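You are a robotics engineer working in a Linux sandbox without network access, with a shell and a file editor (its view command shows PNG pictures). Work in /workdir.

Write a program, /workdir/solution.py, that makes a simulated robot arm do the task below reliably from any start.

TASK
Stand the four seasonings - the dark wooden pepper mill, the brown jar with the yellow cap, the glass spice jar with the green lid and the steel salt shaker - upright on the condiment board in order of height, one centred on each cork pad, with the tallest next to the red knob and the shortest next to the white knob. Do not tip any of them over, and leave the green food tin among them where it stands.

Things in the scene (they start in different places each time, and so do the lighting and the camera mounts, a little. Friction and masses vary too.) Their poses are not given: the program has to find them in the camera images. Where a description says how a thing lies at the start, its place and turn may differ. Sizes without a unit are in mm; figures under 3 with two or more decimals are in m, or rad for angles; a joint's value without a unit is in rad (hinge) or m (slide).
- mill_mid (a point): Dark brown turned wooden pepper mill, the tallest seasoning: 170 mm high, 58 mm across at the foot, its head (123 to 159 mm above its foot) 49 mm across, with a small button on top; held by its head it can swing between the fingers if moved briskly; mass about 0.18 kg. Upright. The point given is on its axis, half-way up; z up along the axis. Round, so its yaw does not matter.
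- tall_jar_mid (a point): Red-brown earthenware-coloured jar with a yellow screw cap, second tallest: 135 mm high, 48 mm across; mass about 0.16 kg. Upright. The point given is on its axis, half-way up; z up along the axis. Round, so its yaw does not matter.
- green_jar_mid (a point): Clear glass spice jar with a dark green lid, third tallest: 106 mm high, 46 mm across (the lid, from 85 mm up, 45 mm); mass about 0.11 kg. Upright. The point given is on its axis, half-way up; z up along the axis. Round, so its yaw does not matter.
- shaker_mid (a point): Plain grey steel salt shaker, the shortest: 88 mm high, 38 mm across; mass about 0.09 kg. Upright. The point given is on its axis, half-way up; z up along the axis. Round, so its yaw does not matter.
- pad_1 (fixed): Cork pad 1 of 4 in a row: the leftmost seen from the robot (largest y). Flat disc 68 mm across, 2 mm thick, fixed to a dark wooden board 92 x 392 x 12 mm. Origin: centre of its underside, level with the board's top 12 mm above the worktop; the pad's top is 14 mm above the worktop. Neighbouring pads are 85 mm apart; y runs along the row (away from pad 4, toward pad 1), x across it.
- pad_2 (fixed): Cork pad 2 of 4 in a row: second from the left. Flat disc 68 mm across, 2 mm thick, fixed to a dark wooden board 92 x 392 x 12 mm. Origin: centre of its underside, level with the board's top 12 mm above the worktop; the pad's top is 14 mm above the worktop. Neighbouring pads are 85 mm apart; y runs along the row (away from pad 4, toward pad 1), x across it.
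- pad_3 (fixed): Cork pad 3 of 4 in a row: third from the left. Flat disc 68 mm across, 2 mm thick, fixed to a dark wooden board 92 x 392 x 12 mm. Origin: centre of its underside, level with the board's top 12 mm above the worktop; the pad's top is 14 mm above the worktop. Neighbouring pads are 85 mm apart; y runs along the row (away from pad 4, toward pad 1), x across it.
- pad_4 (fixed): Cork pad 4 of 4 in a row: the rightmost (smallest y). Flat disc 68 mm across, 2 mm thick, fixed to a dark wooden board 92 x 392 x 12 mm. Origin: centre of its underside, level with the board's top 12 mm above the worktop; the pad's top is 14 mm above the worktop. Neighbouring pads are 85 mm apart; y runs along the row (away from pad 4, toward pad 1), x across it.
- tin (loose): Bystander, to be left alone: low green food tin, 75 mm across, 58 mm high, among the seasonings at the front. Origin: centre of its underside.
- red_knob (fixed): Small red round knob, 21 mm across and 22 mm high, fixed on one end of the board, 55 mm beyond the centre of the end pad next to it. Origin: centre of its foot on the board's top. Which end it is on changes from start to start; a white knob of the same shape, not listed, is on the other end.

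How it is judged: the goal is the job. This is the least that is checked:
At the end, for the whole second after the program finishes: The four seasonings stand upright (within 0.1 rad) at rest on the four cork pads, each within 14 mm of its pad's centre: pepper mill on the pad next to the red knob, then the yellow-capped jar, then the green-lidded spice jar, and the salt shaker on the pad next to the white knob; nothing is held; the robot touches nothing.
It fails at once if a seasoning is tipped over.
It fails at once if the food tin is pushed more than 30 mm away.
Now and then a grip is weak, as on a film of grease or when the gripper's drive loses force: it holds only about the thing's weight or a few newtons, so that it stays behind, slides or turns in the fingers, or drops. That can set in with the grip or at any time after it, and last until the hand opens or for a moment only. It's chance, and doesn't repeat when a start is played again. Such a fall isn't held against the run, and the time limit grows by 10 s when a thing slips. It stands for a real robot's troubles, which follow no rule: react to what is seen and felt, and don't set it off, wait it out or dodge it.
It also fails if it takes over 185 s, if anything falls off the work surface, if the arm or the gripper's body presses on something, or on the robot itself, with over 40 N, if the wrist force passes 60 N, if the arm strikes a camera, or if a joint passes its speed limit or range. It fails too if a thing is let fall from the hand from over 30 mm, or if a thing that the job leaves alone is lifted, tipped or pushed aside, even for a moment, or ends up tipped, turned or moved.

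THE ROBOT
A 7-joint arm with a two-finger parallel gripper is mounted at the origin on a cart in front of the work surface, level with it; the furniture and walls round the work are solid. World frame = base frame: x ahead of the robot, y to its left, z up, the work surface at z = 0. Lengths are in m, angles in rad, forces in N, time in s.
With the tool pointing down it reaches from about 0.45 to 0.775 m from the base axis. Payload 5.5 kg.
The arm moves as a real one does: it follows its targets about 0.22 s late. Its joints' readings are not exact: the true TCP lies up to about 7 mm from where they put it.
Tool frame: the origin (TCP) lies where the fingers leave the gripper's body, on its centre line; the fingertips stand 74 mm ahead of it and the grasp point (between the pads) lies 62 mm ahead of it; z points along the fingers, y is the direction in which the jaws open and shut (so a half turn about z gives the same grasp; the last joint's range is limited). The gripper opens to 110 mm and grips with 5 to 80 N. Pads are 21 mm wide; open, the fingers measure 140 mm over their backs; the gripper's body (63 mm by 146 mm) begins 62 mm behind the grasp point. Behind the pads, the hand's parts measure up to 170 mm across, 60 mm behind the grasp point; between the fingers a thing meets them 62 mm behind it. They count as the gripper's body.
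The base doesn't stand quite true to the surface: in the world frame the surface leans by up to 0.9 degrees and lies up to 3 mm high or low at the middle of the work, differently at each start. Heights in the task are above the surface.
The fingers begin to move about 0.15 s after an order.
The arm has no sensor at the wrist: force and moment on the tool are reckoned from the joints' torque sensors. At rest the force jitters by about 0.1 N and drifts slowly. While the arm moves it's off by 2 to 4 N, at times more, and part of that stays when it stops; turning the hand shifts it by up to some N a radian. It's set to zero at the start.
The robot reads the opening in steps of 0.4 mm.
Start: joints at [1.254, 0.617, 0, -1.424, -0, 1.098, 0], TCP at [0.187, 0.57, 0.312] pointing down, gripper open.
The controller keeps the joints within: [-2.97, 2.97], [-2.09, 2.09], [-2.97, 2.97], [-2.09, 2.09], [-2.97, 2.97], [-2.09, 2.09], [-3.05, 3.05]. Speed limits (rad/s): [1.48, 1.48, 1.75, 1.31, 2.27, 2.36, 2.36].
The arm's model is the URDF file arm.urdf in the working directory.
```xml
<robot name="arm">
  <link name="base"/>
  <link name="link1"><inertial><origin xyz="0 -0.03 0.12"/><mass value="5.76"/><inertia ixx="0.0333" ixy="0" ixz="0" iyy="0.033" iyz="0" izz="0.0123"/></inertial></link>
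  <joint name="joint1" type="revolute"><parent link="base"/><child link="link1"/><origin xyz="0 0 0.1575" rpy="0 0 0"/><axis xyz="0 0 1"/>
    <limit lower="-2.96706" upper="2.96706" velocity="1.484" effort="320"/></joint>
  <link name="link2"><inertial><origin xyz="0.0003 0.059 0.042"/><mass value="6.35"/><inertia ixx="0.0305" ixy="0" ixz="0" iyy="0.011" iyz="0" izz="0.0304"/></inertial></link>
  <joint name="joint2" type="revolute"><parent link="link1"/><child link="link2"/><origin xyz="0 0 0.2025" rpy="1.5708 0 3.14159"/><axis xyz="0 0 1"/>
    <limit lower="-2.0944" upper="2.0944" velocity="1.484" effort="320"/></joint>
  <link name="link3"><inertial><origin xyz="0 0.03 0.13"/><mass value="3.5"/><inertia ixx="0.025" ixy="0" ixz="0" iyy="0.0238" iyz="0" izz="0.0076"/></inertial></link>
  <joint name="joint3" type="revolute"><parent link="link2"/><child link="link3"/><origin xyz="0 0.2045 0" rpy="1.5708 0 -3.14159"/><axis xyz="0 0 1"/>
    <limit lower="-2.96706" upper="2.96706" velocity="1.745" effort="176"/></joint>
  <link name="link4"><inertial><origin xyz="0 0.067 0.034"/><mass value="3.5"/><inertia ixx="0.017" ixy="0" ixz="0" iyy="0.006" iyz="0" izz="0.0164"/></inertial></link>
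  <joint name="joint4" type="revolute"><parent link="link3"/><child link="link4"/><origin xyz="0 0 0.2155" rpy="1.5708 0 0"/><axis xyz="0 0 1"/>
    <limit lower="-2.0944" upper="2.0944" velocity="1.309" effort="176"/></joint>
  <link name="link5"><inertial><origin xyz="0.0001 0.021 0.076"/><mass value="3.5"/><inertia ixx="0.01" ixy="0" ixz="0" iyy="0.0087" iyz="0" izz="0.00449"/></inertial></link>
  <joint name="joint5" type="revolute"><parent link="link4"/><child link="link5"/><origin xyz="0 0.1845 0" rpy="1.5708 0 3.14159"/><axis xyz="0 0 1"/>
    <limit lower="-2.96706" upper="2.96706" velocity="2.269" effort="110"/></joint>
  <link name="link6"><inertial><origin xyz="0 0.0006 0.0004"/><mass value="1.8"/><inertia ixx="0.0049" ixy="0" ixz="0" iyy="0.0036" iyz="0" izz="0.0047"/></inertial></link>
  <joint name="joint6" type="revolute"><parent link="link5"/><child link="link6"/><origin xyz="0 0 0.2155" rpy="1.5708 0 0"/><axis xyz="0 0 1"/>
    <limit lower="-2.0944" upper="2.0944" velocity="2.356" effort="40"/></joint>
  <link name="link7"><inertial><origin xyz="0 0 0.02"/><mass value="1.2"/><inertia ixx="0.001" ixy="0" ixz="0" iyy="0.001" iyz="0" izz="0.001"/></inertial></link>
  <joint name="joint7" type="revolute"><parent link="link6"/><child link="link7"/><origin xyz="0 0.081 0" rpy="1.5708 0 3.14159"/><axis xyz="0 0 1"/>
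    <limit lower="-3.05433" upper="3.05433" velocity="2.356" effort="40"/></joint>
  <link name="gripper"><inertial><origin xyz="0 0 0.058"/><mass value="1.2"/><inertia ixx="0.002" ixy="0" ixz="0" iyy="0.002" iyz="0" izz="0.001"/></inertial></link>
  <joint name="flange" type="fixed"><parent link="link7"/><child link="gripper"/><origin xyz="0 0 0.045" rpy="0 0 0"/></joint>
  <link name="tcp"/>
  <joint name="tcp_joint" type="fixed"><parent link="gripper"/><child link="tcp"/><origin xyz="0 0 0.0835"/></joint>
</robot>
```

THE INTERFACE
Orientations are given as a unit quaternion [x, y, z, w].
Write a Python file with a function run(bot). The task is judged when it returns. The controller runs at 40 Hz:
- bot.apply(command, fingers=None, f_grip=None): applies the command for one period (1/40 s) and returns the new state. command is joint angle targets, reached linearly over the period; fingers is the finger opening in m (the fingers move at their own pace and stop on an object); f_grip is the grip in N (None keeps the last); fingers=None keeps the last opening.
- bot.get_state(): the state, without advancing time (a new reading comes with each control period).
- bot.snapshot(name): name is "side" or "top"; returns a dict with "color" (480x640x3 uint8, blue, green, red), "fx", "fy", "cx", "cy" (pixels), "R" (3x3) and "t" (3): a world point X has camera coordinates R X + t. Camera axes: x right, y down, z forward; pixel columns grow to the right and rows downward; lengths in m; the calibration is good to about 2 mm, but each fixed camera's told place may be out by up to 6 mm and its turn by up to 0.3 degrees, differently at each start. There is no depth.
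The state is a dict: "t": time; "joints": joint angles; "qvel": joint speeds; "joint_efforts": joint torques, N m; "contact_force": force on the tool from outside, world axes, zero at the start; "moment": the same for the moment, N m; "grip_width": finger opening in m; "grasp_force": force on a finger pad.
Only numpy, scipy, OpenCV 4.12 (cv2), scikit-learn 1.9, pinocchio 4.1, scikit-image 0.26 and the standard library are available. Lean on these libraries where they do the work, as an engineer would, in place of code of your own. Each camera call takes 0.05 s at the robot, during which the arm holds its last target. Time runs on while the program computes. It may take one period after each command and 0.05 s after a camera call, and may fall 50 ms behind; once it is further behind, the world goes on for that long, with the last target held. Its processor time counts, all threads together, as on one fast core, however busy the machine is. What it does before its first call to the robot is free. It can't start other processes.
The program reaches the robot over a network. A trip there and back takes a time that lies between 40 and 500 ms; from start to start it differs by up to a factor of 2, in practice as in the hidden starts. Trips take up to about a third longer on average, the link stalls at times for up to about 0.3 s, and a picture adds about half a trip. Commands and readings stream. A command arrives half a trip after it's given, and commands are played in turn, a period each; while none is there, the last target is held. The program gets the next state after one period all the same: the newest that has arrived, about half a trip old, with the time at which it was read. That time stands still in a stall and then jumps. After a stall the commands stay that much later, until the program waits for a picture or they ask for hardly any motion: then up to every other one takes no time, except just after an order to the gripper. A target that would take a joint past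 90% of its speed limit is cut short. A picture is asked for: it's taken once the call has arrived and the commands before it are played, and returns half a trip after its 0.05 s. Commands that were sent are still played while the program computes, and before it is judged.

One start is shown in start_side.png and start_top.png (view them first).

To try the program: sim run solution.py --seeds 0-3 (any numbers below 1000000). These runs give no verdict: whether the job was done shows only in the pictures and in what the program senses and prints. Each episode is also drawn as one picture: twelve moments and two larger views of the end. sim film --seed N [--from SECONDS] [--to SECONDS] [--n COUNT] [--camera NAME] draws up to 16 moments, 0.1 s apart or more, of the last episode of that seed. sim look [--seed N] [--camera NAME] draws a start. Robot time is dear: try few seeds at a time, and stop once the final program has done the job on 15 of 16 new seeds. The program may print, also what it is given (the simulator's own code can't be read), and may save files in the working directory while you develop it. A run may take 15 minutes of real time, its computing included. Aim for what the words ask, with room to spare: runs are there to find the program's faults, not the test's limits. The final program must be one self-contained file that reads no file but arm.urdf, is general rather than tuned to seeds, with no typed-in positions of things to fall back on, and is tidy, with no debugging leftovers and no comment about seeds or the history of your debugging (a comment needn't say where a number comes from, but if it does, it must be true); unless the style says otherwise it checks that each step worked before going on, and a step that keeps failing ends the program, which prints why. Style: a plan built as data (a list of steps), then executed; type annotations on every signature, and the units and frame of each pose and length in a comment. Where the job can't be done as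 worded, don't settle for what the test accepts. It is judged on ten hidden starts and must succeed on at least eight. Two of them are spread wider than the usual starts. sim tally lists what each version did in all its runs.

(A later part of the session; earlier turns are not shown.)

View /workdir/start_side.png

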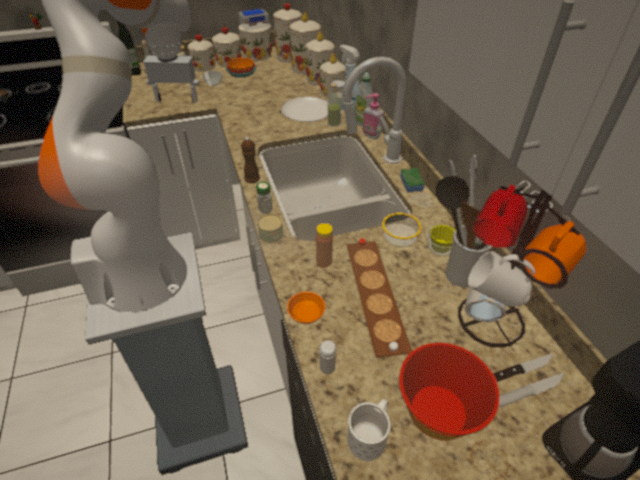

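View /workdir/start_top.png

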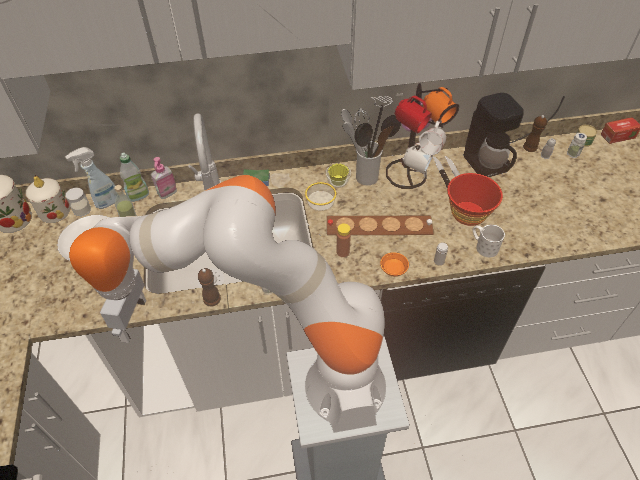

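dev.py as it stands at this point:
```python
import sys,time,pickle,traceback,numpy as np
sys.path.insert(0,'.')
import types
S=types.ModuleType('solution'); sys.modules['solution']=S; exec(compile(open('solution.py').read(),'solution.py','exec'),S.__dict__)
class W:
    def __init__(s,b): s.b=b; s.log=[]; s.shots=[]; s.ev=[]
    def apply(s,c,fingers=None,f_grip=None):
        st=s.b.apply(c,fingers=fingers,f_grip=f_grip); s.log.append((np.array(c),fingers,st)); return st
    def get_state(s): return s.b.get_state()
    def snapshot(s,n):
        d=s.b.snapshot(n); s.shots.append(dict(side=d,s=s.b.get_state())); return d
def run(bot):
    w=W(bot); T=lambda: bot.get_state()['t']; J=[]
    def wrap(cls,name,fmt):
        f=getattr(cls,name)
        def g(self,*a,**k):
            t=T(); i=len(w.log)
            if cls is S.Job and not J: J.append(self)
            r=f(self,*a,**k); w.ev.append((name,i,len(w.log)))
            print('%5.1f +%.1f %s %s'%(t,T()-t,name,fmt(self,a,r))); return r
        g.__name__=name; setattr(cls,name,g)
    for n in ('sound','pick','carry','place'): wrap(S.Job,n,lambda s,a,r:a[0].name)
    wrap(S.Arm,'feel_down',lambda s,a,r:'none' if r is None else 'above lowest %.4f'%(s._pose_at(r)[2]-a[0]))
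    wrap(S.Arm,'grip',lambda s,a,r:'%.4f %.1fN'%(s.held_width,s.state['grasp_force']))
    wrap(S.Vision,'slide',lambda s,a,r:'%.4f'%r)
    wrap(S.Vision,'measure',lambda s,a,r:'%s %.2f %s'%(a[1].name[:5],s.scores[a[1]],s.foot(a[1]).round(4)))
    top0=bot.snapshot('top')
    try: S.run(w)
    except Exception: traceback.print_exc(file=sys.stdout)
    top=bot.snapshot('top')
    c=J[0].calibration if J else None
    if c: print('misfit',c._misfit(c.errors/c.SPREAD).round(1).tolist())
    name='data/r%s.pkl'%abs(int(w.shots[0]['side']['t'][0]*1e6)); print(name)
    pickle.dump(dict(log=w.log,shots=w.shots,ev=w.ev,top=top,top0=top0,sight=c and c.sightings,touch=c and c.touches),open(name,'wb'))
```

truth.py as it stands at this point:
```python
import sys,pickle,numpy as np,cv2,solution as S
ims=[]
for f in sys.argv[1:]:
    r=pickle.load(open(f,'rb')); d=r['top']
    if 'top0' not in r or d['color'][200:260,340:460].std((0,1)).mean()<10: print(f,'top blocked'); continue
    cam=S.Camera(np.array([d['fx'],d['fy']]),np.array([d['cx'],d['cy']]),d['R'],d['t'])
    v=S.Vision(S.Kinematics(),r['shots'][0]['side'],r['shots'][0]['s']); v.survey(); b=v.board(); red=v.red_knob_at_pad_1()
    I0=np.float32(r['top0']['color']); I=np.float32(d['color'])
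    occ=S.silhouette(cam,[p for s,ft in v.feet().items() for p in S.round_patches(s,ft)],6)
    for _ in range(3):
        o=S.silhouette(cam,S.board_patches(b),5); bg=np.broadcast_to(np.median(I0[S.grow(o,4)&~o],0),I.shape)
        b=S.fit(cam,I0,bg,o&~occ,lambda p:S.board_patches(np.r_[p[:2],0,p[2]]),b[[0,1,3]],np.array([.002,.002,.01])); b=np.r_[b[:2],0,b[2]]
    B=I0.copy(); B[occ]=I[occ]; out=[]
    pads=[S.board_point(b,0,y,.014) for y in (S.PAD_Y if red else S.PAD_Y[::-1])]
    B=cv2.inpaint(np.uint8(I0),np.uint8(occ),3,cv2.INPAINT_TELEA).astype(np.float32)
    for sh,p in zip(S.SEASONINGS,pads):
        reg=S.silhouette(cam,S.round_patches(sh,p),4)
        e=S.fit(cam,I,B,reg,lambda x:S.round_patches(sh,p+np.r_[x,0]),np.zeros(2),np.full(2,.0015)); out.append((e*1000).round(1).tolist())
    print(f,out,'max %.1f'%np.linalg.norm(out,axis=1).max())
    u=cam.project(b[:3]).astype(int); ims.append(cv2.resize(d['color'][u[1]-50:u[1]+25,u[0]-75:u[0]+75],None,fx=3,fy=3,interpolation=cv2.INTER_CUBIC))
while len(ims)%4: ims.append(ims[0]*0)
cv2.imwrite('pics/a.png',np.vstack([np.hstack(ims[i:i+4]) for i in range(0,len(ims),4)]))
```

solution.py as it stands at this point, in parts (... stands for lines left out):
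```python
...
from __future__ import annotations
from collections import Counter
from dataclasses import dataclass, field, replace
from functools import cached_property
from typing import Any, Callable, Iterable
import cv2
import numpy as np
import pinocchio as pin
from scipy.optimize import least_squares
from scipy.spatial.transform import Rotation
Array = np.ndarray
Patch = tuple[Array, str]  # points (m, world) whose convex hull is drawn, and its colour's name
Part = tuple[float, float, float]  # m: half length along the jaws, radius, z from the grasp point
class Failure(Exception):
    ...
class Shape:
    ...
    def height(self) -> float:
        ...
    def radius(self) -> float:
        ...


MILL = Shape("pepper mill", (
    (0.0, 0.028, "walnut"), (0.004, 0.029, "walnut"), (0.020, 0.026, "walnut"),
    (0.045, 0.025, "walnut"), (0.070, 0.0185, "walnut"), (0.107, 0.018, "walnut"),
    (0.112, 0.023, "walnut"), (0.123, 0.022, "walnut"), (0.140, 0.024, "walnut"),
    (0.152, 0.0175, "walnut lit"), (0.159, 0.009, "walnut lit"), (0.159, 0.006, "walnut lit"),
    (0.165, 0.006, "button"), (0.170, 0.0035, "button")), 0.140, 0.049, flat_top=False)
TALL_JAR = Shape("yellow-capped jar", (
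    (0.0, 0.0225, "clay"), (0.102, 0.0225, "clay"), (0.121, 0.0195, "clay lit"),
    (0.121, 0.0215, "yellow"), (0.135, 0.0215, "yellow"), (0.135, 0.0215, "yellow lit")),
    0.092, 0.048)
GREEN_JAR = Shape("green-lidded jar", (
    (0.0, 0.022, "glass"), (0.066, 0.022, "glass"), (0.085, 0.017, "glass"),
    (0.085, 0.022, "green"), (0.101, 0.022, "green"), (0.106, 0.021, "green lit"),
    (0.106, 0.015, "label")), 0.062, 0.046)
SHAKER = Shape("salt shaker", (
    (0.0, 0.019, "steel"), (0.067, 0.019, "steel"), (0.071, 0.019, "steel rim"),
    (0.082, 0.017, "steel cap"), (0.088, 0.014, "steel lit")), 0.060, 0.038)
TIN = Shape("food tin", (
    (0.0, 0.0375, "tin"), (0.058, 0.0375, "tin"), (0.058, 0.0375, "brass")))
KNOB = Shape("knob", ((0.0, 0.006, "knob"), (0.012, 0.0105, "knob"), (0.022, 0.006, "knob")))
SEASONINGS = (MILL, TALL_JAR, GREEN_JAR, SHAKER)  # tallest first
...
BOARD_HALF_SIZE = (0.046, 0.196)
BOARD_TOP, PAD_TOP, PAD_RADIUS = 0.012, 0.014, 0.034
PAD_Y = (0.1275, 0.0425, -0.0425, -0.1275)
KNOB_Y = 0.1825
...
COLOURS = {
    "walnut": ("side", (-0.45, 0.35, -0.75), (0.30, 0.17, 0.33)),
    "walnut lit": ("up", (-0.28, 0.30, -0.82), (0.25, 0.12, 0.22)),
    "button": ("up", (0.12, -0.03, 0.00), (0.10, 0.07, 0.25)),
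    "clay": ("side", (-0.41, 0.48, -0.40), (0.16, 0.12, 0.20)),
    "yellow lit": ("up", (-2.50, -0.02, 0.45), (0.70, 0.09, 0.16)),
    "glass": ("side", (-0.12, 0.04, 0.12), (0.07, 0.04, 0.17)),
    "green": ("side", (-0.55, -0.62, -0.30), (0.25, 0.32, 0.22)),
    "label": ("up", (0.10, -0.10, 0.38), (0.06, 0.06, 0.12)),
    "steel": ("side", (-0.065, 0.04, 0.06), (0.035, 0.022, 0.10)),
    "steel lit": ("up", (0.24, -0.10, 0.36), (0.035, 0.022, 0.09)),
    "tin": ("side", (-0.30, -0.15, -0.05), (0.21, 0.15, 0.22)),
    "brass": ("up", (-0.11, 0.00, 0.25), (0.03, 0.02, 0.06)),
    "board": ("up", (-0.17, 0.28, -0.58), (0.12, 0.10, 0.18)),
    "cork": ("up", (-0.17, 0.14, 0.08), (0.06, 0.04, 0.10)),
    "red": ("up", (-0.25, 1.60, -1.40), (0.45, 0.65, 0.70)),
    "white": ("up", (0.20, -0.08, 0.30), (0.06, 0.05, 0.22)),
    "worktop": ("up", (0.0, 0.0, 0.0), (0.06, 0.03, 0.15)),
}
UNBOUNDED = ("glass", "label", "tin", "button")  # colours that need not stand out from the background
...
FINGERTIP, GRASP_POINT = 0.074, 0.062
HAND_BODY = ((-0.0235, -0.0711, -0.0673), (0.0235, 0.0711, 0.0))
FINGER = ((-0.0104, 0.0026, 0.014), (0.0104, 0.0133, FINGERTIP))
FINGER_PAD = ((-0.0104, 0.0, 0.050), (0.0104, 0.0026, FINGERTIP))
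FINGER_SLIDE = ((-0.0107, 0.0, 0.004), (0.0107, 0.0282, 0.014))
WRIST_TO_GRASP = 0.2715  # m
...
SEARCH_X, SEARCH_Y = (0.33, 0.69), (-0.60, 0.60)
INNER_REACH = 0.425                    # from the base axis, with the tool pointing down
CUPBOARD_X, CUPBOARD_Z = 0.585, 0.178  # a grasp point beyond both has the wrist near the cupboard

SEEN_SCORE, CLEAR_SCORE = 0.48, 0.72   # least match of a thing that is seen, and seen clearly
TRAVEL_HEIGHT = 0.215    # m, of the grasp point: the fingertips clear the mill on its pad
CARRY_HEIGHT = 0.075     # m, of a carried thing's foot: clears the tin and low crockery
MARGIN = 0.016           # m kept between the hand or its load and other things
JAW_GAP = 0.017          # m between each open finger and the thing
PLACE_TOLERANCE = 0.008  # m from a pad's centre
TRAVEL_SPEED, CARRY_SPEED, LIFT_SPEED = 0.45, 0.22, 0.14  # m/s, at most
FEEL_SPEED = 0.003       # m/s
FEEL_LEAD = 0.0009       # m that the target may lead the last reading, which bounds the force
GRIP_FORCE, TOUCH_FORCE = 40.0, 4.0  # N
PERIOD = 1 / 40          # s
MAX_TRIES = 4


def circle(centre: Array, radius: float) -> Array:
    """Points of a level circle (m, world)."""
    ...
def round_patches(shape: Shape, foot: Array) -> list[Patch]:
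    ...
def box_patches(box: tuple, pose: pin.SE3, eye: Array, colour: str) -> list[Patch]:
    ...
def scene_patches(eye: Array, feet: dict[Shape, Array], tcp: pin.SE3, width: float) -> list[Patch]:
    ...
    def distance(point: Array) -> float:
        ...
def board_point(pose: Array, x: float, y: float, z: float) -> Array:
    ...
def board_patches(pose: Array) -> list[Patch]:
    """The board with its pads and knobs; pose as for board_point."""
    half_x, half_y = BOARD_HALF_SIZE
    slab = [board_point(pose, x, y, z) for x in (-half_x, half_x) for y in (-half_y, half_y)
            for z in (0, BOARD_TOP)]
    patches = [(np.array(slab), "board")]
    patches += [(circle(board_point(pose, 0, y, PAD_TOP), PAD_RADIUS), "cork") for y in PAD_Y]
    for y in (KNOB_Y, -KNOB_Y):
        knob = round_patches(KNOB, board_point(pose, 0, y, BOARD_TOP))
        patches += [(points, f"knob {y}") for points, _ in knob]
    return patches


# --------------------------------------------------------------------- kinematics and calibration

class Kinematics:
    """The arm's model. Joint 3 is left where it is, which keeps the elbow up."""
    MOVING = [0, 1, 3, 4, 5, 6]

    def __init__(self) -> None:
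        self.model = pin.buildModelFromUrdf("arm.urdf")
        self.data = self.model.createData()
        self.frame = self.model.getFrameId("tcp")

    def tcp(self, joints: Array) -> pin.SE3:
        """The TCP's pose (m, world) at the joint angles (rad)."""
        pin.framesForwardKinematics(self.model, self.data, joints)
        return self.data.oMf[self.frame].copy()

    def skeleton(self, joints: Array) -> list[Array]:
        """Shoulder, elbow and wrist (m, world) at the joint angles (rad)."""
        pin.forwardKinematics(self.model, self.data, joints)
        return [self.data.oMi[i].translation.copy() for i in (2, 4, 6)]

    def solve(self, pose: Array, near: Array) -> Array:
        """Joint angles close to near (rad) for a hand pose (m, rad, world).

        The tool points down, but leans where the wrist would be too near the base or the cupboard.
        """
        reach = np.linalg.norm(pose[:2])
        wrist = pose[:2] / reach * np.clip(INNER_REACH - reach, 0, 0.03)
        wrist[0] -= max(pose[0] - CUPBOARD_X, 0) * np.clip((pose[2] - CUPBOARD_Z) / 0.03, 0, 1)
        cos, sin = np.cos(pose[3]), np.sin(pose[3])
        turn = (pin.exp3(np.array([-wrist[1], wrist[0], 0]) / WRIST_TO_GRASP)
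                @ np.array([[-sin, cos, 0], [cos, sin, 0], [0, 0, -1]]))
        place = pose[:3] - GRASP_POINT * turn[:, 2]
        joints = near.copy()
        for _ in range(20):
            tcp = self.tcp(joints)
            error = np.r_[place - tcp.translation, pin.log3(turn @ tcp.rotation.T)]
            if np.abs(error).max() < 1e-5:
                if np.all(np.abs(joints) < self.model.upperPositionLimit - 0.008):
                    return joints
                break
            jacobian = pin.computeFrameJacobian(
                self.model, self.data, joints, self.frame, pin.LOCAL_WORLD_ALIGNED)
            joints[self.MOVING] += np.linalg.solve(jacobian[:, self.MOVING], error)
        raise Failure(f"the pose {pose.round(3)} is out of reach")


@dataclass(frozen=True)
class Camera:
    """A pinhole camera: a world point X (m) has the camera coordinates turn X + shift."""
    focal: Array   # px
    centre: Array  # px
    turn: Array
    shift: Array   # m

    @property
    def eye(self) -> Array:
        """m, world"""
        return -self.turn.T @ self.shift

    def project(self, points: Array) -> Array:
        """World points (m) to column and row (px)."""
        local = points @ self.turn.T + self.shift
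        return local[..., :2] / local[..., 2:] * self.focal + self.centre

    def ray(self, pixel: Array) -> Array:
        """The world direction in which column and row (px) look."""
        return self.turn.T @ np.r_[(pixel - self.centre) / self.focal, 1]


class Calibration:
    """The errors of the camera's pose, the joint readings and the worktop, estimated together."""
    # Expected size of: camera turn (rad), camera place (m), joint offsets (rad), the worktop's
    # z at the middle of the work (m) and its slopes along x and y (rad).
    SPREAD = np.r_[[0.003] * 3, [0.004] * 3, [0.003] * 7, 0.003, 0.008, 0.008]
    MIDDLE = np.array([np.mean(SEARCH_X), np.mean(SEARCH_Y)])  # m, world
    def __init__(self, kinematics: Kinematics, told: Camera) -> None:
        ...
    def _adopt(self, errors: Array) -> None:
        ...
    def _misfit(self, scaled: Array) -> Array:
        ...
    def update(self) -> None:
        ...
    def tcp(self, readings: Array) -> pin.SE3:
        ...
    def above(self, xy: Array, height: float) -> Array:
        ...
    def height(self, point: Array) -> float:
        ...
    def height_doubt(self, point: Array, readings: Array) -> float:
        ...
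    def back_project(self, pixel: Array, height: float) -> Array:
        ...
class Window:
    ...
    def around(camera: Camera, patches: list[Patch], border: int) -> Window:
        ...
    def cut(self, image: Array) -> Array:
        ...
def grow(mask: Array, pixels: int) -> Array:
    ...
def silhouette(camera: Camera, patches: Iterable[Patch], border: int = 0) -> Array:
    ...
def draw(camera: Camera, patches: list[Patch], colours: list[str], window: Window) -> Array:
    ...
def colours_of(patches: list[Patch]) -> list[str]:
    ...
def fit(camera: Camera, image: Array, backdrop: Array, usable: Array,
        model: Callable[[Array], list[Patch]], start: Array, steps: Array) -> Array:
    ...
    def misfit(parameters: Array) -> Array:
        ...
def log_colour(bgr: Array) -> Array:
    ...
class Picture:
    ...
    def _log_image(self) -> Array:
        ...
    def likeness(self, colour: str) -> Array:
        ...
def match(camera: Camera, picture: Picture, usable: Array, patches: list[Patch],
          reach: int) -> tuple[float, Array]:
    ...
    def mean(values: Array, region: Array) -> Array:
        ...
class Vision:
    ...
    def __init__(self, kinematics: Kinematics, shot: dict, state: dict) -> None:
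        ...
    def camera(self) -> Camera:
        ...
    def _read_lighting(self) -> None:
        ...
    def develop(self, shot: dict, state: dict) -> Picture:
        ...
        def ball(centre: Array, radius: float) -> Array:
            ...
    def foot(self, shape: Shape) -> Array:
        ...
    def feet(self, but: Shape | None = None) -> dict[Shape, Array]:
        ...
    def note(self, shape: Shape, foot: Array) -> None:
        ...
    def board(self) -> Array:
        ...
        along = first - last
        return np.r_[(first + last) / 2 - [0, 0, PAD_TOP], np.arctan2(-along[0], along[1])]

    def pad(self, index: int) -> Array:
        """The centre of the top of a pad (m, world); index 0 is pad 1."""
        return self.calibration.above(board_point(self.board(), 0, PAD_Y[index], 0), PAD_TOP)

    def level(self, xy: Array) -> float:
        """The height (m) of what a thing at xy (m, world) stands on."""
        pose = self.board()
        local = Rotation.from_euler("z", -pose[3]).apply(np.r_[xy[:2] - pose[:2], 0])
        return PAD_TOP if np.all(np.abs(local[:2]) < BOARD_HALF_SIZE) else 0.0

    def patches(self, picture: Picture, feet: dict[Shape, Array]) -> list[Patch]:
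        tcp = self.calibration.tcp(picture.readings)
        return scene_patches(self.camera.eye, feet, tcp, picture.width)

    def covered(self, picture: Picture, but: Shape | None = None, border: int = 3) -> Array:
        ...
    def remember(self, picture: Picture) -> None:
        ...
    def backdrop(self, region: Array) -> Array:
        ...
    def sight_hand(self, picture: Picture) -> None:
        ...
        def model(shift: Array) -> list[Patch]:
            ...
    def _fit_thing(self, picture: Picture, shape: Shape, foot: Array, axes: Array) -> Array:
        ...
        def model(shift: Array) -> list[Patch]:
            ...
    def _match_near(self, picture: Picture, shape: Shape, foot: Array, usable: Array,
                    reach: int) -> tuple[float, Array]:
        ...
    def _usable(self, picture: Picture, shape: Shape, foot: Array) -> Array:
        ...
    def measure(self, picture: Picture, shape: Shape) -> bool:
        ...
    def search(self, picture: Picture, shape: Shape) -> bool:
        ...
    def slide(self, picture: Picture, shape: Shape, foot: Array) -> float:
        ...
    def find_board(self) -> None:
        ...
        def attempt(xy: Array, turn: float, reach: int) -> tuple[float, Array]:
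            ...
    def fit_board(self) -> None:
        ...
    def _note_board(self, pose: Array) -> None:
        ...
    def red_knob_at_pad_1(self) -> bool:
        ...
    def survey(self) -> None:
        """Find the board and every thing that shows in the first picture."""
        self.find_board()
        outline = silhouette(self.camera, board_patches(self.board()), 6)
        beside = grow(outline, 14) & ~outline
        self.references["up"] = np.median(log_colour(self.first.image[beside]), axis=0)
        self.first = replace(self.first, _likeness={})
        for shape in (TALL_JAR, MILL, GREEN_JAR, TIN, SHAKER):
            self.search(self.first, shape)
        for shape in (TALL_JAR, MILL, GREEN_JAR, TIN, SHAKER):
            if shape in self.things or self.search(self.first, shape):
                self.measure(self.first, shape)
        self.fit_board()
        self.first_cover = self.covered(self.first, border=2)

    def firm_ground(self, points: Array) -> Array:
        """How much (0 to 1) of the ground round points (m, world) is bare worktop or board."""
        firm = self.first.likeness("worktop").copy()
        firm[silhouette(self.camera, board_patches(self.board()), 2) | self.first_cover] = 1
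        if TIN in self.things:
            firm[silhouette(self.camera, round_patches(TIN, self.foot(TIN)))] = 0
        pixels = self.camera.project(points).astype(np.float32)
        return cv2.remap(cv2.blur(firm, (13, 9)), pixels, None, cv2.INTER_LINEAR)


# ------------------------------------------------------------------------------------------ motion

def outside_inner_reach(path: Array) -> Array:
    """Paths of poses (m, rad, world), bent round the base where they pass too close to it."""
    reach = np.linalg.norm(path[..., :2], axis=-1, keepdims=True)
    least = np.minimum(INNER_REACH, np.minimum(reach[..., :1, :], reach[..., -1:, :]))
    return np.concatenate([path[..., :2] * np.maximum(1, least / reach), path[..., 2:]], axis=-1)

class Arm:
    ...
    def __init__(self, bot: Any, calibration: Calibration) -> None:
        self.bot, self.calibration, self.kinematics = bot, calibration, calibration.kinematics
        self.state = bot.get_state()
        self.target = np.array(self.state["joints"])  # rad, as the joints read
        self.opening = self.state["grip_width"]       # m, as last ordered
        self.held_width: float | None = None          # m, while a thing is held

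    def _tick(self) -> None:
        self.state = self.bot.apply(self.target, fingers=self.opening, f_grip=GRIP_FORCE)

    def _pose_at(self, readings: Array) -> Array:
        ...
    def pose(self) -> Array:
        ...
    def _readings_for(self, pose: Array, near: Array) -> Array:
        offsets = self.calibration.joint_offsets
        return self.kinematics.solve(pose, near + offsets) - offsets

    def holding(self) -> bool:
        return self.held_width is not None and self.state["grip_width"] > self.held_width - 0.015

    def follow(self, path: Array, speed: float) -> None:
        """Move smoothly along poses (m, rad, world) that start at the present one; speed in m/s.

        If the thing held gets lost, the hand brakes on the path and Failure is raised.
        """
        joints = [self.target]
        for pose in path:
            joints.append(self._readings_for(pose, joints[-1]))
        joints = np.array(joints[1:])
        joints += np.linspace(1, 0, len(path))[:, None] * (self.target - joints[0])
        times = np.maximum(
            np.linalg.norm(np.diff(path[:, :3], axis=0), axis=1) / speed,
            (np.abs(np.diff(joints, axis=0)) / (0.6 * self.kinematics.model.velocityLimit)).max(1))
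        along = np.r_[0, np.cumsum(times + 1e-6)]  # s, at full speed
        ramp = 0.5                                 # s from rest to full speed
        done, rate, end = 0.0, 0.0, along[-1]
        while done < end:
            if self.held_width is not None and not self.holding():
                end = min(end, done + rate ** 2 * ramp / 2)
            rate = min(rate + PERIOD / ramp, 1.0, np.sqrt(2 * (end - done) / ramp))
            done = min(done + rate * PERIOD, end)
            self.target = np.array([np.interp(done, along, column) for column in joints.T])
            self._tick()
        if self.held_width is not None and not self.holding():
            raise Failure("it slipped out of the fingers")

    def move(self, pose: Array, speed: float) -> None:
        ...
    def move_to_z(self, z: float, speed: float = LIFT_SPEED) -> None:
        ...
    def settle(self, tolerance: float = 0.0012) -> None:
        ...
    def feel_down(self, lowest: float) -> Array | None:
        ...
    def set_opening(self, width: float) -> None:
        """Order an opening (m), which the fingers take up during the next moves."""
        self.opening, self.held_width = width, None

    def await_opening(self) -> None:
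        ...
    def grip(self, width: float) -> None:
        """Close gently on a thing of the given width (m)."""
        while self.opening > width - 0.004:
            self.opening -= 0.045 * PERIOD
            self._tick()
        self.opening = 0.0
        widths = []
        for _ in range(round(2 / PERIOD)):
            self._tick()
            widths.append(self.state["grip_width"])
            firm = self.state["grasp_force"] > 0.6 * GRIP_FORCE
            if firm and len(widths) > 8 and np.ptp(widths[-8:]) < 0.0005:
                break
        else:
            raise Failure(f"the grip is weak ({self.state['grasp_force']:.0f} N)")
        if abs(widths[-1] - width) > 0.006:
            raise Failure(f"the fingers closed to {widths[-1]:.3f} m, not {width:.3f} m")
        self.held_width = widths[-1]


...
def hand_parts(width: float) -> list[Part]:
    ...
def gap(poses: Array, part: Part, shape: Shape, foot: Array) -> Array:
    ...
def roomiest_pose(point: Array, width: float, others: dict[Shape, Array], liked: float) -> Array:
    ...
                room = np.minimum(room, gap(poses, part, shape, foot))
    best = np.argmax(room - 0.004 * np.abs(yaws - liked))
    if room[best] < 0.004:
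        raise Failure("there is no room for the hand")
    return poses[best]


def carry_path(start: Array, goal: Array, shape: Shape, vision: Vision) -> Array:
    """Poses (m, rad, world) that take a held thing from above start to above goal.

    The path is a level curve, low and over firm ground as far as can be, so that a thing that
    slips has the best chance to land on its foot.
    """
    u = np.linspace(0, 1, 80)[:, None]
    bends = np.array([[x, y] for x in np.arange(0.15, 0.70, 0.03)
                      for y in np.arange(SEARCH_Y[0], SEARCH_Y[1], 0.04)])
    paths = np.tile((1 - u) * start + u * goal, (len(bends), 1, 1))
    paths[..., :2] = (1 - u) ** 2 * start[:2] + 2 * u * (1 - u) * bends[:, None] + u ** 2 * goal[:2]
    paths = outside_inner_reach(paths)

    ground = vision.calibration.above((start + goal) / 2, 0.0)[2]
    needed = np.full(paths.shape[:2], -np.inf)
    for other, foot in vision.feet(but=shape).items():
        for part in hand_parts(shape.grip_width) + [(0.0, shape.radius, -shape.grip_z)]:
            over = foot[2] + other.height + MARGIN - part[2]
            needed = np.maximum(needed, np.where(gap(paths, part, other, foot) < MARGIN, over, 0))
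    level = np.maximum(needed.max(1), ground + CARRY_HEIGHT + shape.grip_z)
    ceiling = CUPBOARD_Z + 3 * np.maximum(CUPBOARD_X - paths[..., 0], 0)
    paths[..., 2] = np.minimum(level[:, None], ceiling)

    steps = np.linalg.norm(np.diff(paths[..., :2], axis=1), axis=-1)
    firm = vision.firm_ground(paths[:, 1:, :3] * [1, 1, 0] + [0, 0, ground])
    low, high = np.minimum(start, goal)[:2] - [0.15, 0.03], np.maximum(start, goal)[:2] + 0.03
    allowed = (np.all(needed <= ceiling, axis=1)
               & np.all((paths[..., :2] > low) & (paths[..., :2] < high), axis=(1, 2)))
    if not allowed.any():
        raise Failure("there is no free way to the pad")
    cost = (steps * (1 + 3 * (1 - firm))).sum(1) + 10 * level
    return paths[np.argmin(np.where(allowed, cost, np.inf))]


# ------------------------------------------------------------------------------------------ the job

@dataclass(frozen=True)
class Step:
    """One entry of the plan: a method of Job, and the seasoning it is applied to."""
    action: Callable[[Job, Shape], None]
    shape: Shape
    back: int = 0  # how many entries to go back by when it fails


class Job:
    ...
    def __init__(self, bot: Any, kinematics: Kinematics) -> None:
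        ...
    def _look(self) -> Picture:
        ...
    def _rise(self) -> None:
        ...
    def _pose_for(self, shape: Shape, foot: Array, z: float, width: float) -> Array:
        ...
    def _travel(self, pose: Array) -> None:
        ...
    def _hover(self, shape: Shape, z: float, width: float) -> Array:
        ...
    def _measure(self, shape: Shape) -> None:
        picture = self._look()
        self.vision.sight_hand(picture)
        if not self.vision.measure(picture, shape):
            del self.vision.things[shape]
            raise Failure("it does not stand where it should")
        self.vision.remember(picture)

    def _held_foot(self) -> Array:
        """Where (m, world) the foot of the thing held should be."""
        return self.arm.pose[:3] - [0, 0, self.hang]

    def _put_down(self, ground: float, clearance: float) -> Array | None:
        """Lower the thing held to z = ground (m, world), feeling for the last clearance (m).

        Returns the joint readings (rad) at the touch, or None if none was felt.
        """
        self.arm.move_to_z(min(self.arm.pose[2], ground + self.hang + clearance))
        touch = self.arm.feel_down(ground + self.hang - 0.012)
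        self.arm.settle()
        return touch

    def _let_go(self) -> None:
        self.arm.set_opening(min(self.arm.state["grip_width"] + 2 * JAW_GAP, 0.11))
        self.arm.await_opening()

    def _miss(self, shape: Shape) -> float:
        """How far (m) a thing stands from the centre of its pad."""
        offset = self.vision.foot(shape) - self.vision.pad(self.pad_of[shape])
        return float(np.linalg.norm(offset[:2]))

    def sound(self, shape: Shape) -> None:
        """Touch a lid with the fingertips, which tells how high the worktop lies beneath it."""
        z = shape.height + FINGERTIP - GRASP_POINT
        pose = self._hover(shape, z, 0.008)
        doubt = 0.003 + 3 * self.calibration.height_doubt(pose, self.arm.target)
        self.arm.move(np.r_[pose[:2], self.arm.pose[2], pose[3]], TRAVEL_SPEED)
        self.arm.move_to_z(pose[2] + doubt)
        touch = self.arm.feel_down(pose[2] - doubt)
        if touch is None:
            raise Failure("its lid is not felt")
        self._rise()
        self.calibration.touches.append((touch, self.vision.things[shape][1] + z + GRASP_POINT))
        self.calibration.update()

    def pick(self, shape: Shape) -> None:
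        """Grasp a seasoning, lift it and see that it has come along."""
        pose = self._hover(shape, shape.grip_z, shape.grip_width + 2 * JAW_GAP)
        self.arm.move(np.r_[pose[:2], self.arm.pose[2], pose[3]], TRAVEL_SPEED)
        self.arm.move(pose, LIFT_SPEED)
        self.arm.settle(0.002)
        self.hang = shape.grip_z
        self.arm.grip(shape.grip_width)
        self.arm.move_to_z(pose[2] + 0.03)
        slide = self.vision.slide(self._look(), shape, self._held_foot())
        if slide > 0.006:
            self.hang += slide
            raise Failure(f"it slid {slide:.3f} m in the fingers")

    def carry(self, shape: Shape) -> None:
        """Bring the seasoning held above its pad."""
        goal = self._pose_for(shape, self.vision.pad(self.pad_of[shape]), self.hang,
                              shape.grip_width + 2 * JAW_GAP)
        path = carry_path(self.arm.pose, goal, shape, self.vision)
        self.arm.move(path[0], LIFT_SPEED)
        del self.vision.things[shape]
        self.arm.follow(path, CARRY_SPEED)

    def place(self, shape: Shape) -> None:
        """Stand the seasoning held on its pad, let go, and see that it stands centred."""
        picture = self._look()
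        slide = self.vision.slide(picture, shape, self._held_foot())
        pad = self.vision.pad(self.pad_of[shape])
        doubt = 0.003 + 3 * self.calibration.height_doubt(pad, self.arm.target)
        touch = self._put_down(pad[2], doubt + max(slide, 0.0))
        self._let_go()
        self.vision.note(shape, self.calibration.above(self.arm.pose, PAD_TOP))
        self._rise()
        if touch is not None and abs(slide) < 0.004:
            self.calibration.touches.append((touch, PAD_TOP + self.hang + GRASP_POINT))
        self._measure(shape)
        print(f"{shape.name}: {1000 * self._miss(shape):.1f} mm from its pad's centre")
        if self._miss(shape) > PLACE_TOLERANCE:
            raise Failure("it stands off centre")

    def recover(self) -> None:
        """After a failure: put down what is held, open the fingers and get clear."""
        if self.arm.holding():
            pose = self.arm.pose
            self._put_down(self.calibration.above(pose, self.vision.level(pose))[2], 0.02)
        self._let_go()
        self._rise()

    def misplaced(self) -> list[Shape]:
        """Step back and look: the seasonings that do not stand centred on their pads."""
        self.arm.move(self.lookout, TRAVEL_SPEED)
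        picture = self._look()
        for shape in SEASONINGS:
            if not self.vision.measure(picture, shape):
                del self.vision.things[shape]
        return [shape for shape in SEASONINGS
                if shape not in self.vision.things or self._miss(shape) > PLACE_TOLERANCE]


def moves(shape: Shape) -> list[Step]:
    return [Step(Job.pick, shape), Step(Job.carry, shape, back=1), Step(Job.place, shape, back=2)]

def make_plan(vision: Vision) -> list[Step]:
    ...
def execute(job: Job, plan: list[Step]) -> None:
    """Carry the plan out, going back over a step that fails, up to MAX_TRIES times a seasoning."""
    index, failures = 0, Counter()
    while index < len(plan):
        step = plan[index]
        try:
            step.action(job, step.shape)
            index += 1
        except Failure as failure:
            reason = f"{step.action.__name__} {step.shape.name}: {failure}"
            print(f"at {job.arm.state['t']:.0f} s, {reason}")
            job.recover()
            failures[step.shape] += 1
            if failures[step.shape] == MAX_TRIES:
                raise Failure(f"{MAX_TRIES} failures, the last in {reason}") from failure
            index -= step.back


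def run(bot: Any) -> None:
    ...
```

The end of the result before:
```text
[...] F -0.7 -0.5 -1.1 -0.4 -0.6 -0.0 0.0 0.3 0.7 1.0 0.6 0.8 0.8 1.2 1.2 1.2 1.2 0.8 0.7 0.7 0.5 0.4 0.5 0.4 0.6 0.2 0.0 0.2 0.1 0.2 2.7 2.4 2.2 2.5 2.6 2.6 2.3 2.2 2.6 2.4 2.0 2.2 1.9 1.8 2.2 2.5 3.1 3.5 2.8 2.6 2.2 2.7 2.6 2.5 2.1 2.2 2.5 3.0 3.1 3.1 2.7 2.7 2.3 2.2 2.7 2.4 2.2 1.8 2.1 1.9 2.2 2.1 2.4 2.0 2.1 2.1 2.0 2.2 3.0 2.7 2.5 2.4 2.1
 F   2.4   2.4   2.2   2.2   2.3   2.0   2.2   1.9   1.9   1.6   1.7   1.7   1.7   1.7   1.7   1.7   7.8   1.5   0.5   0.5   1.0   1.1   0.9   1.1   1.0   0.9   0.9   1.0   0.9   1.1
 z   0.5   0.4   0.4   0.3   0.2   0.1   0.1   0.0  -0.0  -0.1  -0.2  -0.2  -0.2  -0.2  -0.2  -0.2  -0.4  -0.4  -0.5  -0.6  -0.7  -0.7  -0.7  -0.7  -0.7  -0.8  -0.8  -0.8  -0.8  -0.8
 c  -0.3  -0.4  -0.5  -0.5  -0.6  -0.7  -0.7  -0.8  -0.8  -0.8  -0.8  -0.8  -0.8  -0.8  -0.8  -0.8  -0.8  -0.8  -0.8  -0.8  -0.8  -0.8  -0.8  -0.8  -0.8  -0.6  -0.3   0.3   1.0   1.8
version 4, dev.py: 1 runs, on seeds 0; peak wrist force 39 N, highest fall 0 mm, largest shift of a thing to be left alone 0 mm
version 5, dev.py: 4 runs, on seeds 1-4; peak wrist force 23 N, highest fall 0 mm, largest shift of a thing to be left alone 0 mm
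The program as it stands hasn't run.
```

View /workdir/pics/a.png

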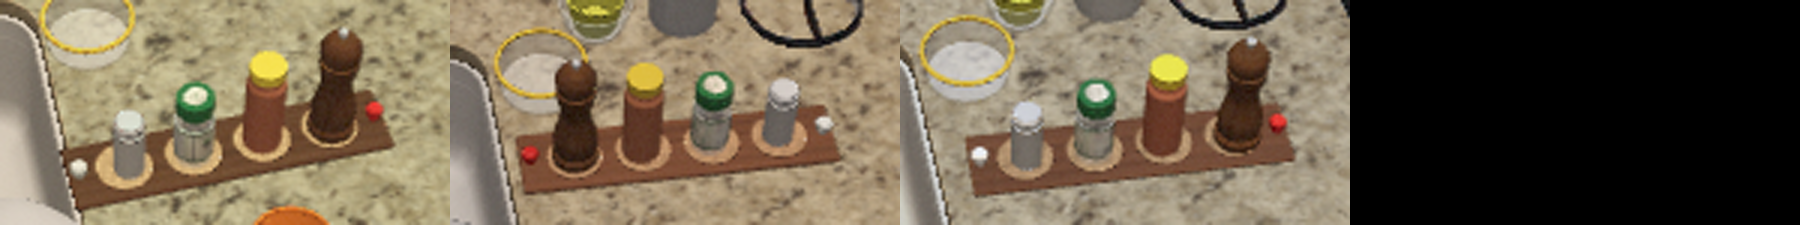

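```bash
cd /workdir; python - <<'E'
s=open('solution.py').read()
def rep(a,b):
    global s
    assert s.count(a)==1,(s.count(a),a); s=s.replace(a,b)
def between(a,b,new):
    global s
    i=s.index(a);j=s.index(b,i); s=s[:i]+new+s[j:]
rep("0.140, 0.049, flat_top","0.123, 0.046, flat_top")
rep("0.092, 0.048)","0.087, 0.048)")
rep("0.062, 0.046)","0.060, 0.046)")
rep("[0.003] * 3, [0.004] * 3, [0.003] * 7,","[0.003] * 3, [0.004] * 3, 0.003, 0.006, [0.003] * 5,")
rep("GRIP_FORCE, TOUCH_FORCE = 40.0, 4.0  # N","GRIP_FORCE, HARD_GRIP_FORCE, TOUCH_FORCE = 40.0, 80.0, 4.0  # N\nSLIDE_TOLERANCE = 0.006  # m that a thing may seem to have slid in the fingers")
rep("0.45, 0.22, 0.14","0.45, 0.20, 0.14")
between("    def firm_ground","# -------",'''    def firm_ground(self, points: Array) -> Array:
        """How much (0 to 1) of the ground at points (m, world) is bare worktop or board."""
        memory = replace(self.first, image=self.memory, _likeness={})
        firm = cv2.medianBlur(np.float32(memory.likeness("worktop") > 0.2), 5)
        firm[~self.remembered] = 0.5
        firm[silhouette(self.camera, board_patches(self.board()), 2)] = 1
        if TIN in self.things:
            firm[silhouette(self.camera, round_patches(TIN, self.foot(TIN)))] = 0
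        pixels = self.camera.project(points).astype(np.float32)
        return cv2.remap(cv2.blur(firm, (13, 9)), pixels, None, cv2.INTER_LINEAR)


''')
rep("        self.first_cover = self.covered(self.first, border=2)\n","")
rep('''    def level(self, xy: Array) -> float:
        """The height (m) of what a thing at xy (m, world) stands on."""
        pose = self.board()
        local = Rotation.from_euler("z", -pose[3]).apply(np.r_[xy[:2] - pose[:2], 0])
        return PAD_TOP if np.all(np.abs(local[:2]) < BOARD_HALF_SIZE) else 0.0
''','''    def off_board(self, points: Array) -> Array:
        """How far (m) points (m, world) lie outside the board's outline; negative inside it."""
        pose = self.board()
        local = Rotation.from_euler("z", -pose[3]).apply(points[..., :3] - pose[:3])
        return (np.abs(local[..., :2]) - BOARD_HALF_SIZE).max(-1)

    def level(self, point: Array) -> float:
        """The height (m) of the ground below a point (m, world)."""
        return PAD_TOP if self.off_board(point) < 0 else 0.0
''')
rep('''        self.held_width: float | None = None          # m, while a thing is held

    def _tick(self) -> None:
        self.state = self.bot.apply(self.target, fingers=self.opening, f_grip=GRIP_FORCE)
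''','''        self.force = GRIP_FORCE                       # N, as last ordered
        self.held_width: float | None = None          # m, once a thing has been gripped
        self.faltered = False                         # the grip's force has dropped since then

    def _tick(self) -> None:
        self.state = self.bot.apply(self.target, fingers=self.opening, f_grip=self.force)
        if self.held_width is not None and not self.firm():
            self.faltered, self.force = True, HARD_GRIP_FORCE
''')
between("    def follow(","        joints = [self.target]",'''    def firm(self) -> bool:
        return self.state["grasp_force"] > 0.75 * GRIP_FORCE

    def follow(self, path: Array, speed: float, stops: Array | None = None) -> bool:
        """Move smoothly along poses (m, rad, world) that start at the present one; speed in m/s.

        Given stops, a flag for each pose, the grip is watched: while it is weak the hand heads for
        the next stop, and if it has lost its thing or caught it again the hand brakes at once.
        Returns whether the end of the path was reached.
        """
''')
between("            if self.held_width is not None and not self.holding():\n                end","            rate = min(rate",'''            if stops is not None and (self.faltered or not self.holding()):
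                soonest = done + rate ** 2 * ramp / 2
                weak = self.holding() and not self.firm()
                end = along[stops & (along >= soonest)].min(initial=end) if weak else min(end, soonest)
''')
rep('''        if self.held_width is not None and not self.holding():
            raise Failure("it slipped out of the fingers")
''','''        return bool(end == along[-1])
''')
rep("self.opening, self.held_width = width, None","self.opening, self.force, self.held_width, self.faltered = width, GRIP_FORCE, None, False")
rep('''            firm = self.state["grasp_force"] > 0.6 * GRIP_FORCE
            if firm and len(widths) > 8 and np.ptp(widths[-8:]) < 0.0005:
                break
        else:
            raise Failure(f"the grip is weak ({self.state['grasp_force']:.0f} N)")
''','''            if len(widths) > 8 and np.ptp(widths[-8:]) < 0.0005 and self.state["grasp_force"] > 1:
                break
        if not self.firm():
            raise Failure(f"the grip is weak ({self.state['grasp_force']:.0f} N)")
''')
between("def carry_path","    u = np.linspace",'''def carry_path(start: Array, goal: Array, shape: Shape, hang: float, vision: Vision) -> Array:
    """Poses (m, rad, world) that take a thing from above start to above goal (m, rad, world).

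    Its foot is hang (m) below the grasp point. The path is a level curve, low and over firm
    ground as far as can be, so that a thing that slips has the best chance to land on its foot.
    """
''')
rep("shape.radius, -shape.grip_z)","shape.radius, -hang)")
rep("CARRY_HEIGHT + shape.grip_z","CARRY_HEIGHT + hang")
rep("    ceiling = CUPBOARD_Z + 3 * np.maximum(CUPBOARD_X - paths[..., 0], 0)\n","    needed = np.maximum(needed, ground + PAD_TOP + 0.008 + hang)\n    ceiling = CUPBOARD_Z + 3 * np.maximum(CUPBOARD_X - paths[..., 0], 0)\n")
rep('''    return paths[np.argmin(np.where(allowed, cost, np.inf))]
''','''    return paths[np.argmin(np.where(allowed, cost, np.inf))]


def resting_places(path: Array, shape: Shape, vision: Vision) -> Array:
    """For each pose (m, rad, world), whether the thing held could be put down below it."""
    ground = np.array([vision.calibration.above(pose, 0.0) for pose in path])
    rims = ground[:, None] + circle(np.zeros(3), shape.radius)[::3]
    good = vision.firm_ground(rims).min(1) > 0.8
    good &= vision.off_board(ground) > shape.radius + MARGIN
    for other, foot in vision.feet(but=shape).items():
        for part in hand_parts(shape.grip_width + 2 * JAW_GAP):
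            good &= gap(path, part, other, foot) > MARGIN
    return good
''')
between("    def _held_foot","    def _let_go",'''    def _check_load(self, shape: Shape) -> float:
        """See that the thing is still held; returns how far (m) it has slid since the last look."""
        picture = self._look()
        if not self.arm.holding():
            raise Failure("it slipped out of the fingers")
        self.vision.sight_hand(picture)
        slide = self.vision.slide(picture, shape, self.arm.pose[:3] - [0, 0, self.hang])
        if slide > SLIDE_TOLERANCE:
            self.hang += slide
        return slide

    def _put_down(self, shape: Shape) -> Array | None:
        """Stand the thing held on the ground below it and let go.

        Returns the joint readings (rad) at the touch, or None if a weak grip kept it from being felt.
        """
        pose = self.arm.pose
        foot = self.calibration.above(pose, self.vision.level(pose))
        doubt = SLIDE_TOLERANCE + 2 * self.calibration.height_doubt(foot, self.arm.target)
        self.arm.move_to_z(min(pose[2], foot[2] + self.hang + doubt))
        touch = self.arm.feel_down(foot[2] + self.hang - doubt)
        self.arm.settle()
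        self._let_go()
        self.vision.note(shape, foot)
        return touch

''')
between("        self.arm.move_to_z(pose[2] + 0.03)","    def misplaced",'''        del self.vision.things[shape]
        self.arm.move_to_z(pose[2] + 0.025)
        slide = self._check_load(shape)
        if slide > SLIDE_TOLERANCE or self.arm.faltered:
            raise Failure(f"the grip is weak (slid {1000 * max(slide, 0):.0f} mm)")

    def carry(self, shape: Shape) -> None:
        """Bring the seasoning held above its pad, stopping to look if the grip falters."""
        goal = self._pose_for(shape, self.vision.pad(self.pad_of[shape]), self.hang,
                              shape.grip_width + 2 * JAW_GAP)
        for _ in range(MAX_TRIES):
            path = carry_path(self.arm.pose, goal, shape, self.hang, self.vision)
            stops = resting_places(path, shape, self.vision)
            self.arm.faltered = False
            self.arm.move(path[0], LIFT_SPEED)
            arrived = self.arm.follow(path, CARRY_SPEED, stops)
            slide = self._check_load(shape)
            if arrived:
                return
            if resting_places(self.arm.pose[None], shape, self.vision)[0]:
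                raise Failure(f"the grip gave way (slid {1000 * max(slide, 0):.0f} mm)")
        raise Failure("the grip keeps giving way")

    def place(self, shape: Shape) -> None:
        """Stand the seasoning held on its pad, let go, and see that it stands centred."""
        touch = self._put_down(shape)
        self._rise()
        if touch is not None and self.hang == shape.grip_z:
            self.calibration.touches.append((touch, PAD_TOP + self.hang + GRASP_POINT))
        self._measure(shape)
        print(f"{shape.name}: {1000 * self._miss(shape):.1f} mm from its pad's centre")
        if self._miss(shape) > PLACE_TOLERANCE:
            raise Failure("it stands off centre")

    def recover(self, shape: Shape) -> None:
        """After a failure: put down what is held, open the fingers and get clear."""
        if self.arm.holding():
            self._put_down(shape)
        else:
            self._let_go()
        self._rise()

''')
rep("job.recover()","job.recover(step.shape)")
rep('''        self.vision.sight_hand(picture)
        slide =''','''        slide =''')
open('solution.py','w').write(s)
d=open('dev.py').read()
d=d.replace("s.shots.append(dict(side=d,s=s.b.get_state()))","s.shots.append(dict(side=d,s=s.b.get_state(),top=s.b.snapshot('top')))")
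open('dev.py','w').write(d)
E
python - <<'E'
import pickle,numpy as np,cv2,solution as S
r=pickle.load(open('data/r495568.pkl','rb'));sh=r['shots']
v=S.Vision(S.Kinematics(),sh[0]['side'],sh[0]['s']);v.survey()
v.things={k:x for k,x in v.things.items() if k!=S.MILL and k!=S.SHAKER}
v.remember(v.develop(sh[12]['side'],sh[12]['s']))
u,w=np.meshgrid(np.arange(200,460),np.arange(100,440));P=np.array([v.calibration.back_project(np.array(p),0) for p in zip(u.ravel(),w.ravel())]).reshape(*u.shape,3)
f=v.firm_ground(P); im=np.uint8(v.memory[100:440,200:460]).copy()
for i in range(4):
    g=np.r_[v.pad(i)+[0,0,.087],v.board()[3]];p=S.carry_path(np.r_[v.foot(S.TALL_JAR)+[0,0,.1],0],g,S.TALL_JAR,.087,v);st=S.resting_places(p,S.TALL_JAR,v);print(p[:,2].max(),p[-1])
    for q,o in zip(v.camera.project(p[:,:3]*[1,1,0])-[200,100],st): im[int(q[1]),int(q[0])]=(0,255,0) if o else (255,0,0)
cv2.imwrite('pics/a.png',cv2.resize(np.hstack([im,np.uint8(np.dstack([f*255]*3))]),None,fx=3,fy=3,interpolation=0))
E
```

View /workdir/pics/a.png

```text
0.16199999999999998 [ 0.60416542 -0.10306419  0.162      -0.0686285 ]
0.16199999999999998 [ 0.59833657 -0.1878641   0.162      -0.0686285 ]
0.16199999999999998 [ 0.59250773 -0.27266401  0.162      -0.0686285 ]
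0.16199999999999998 [ 0.58667888 -0.35746392  0.162      -0.0686285 ]
```

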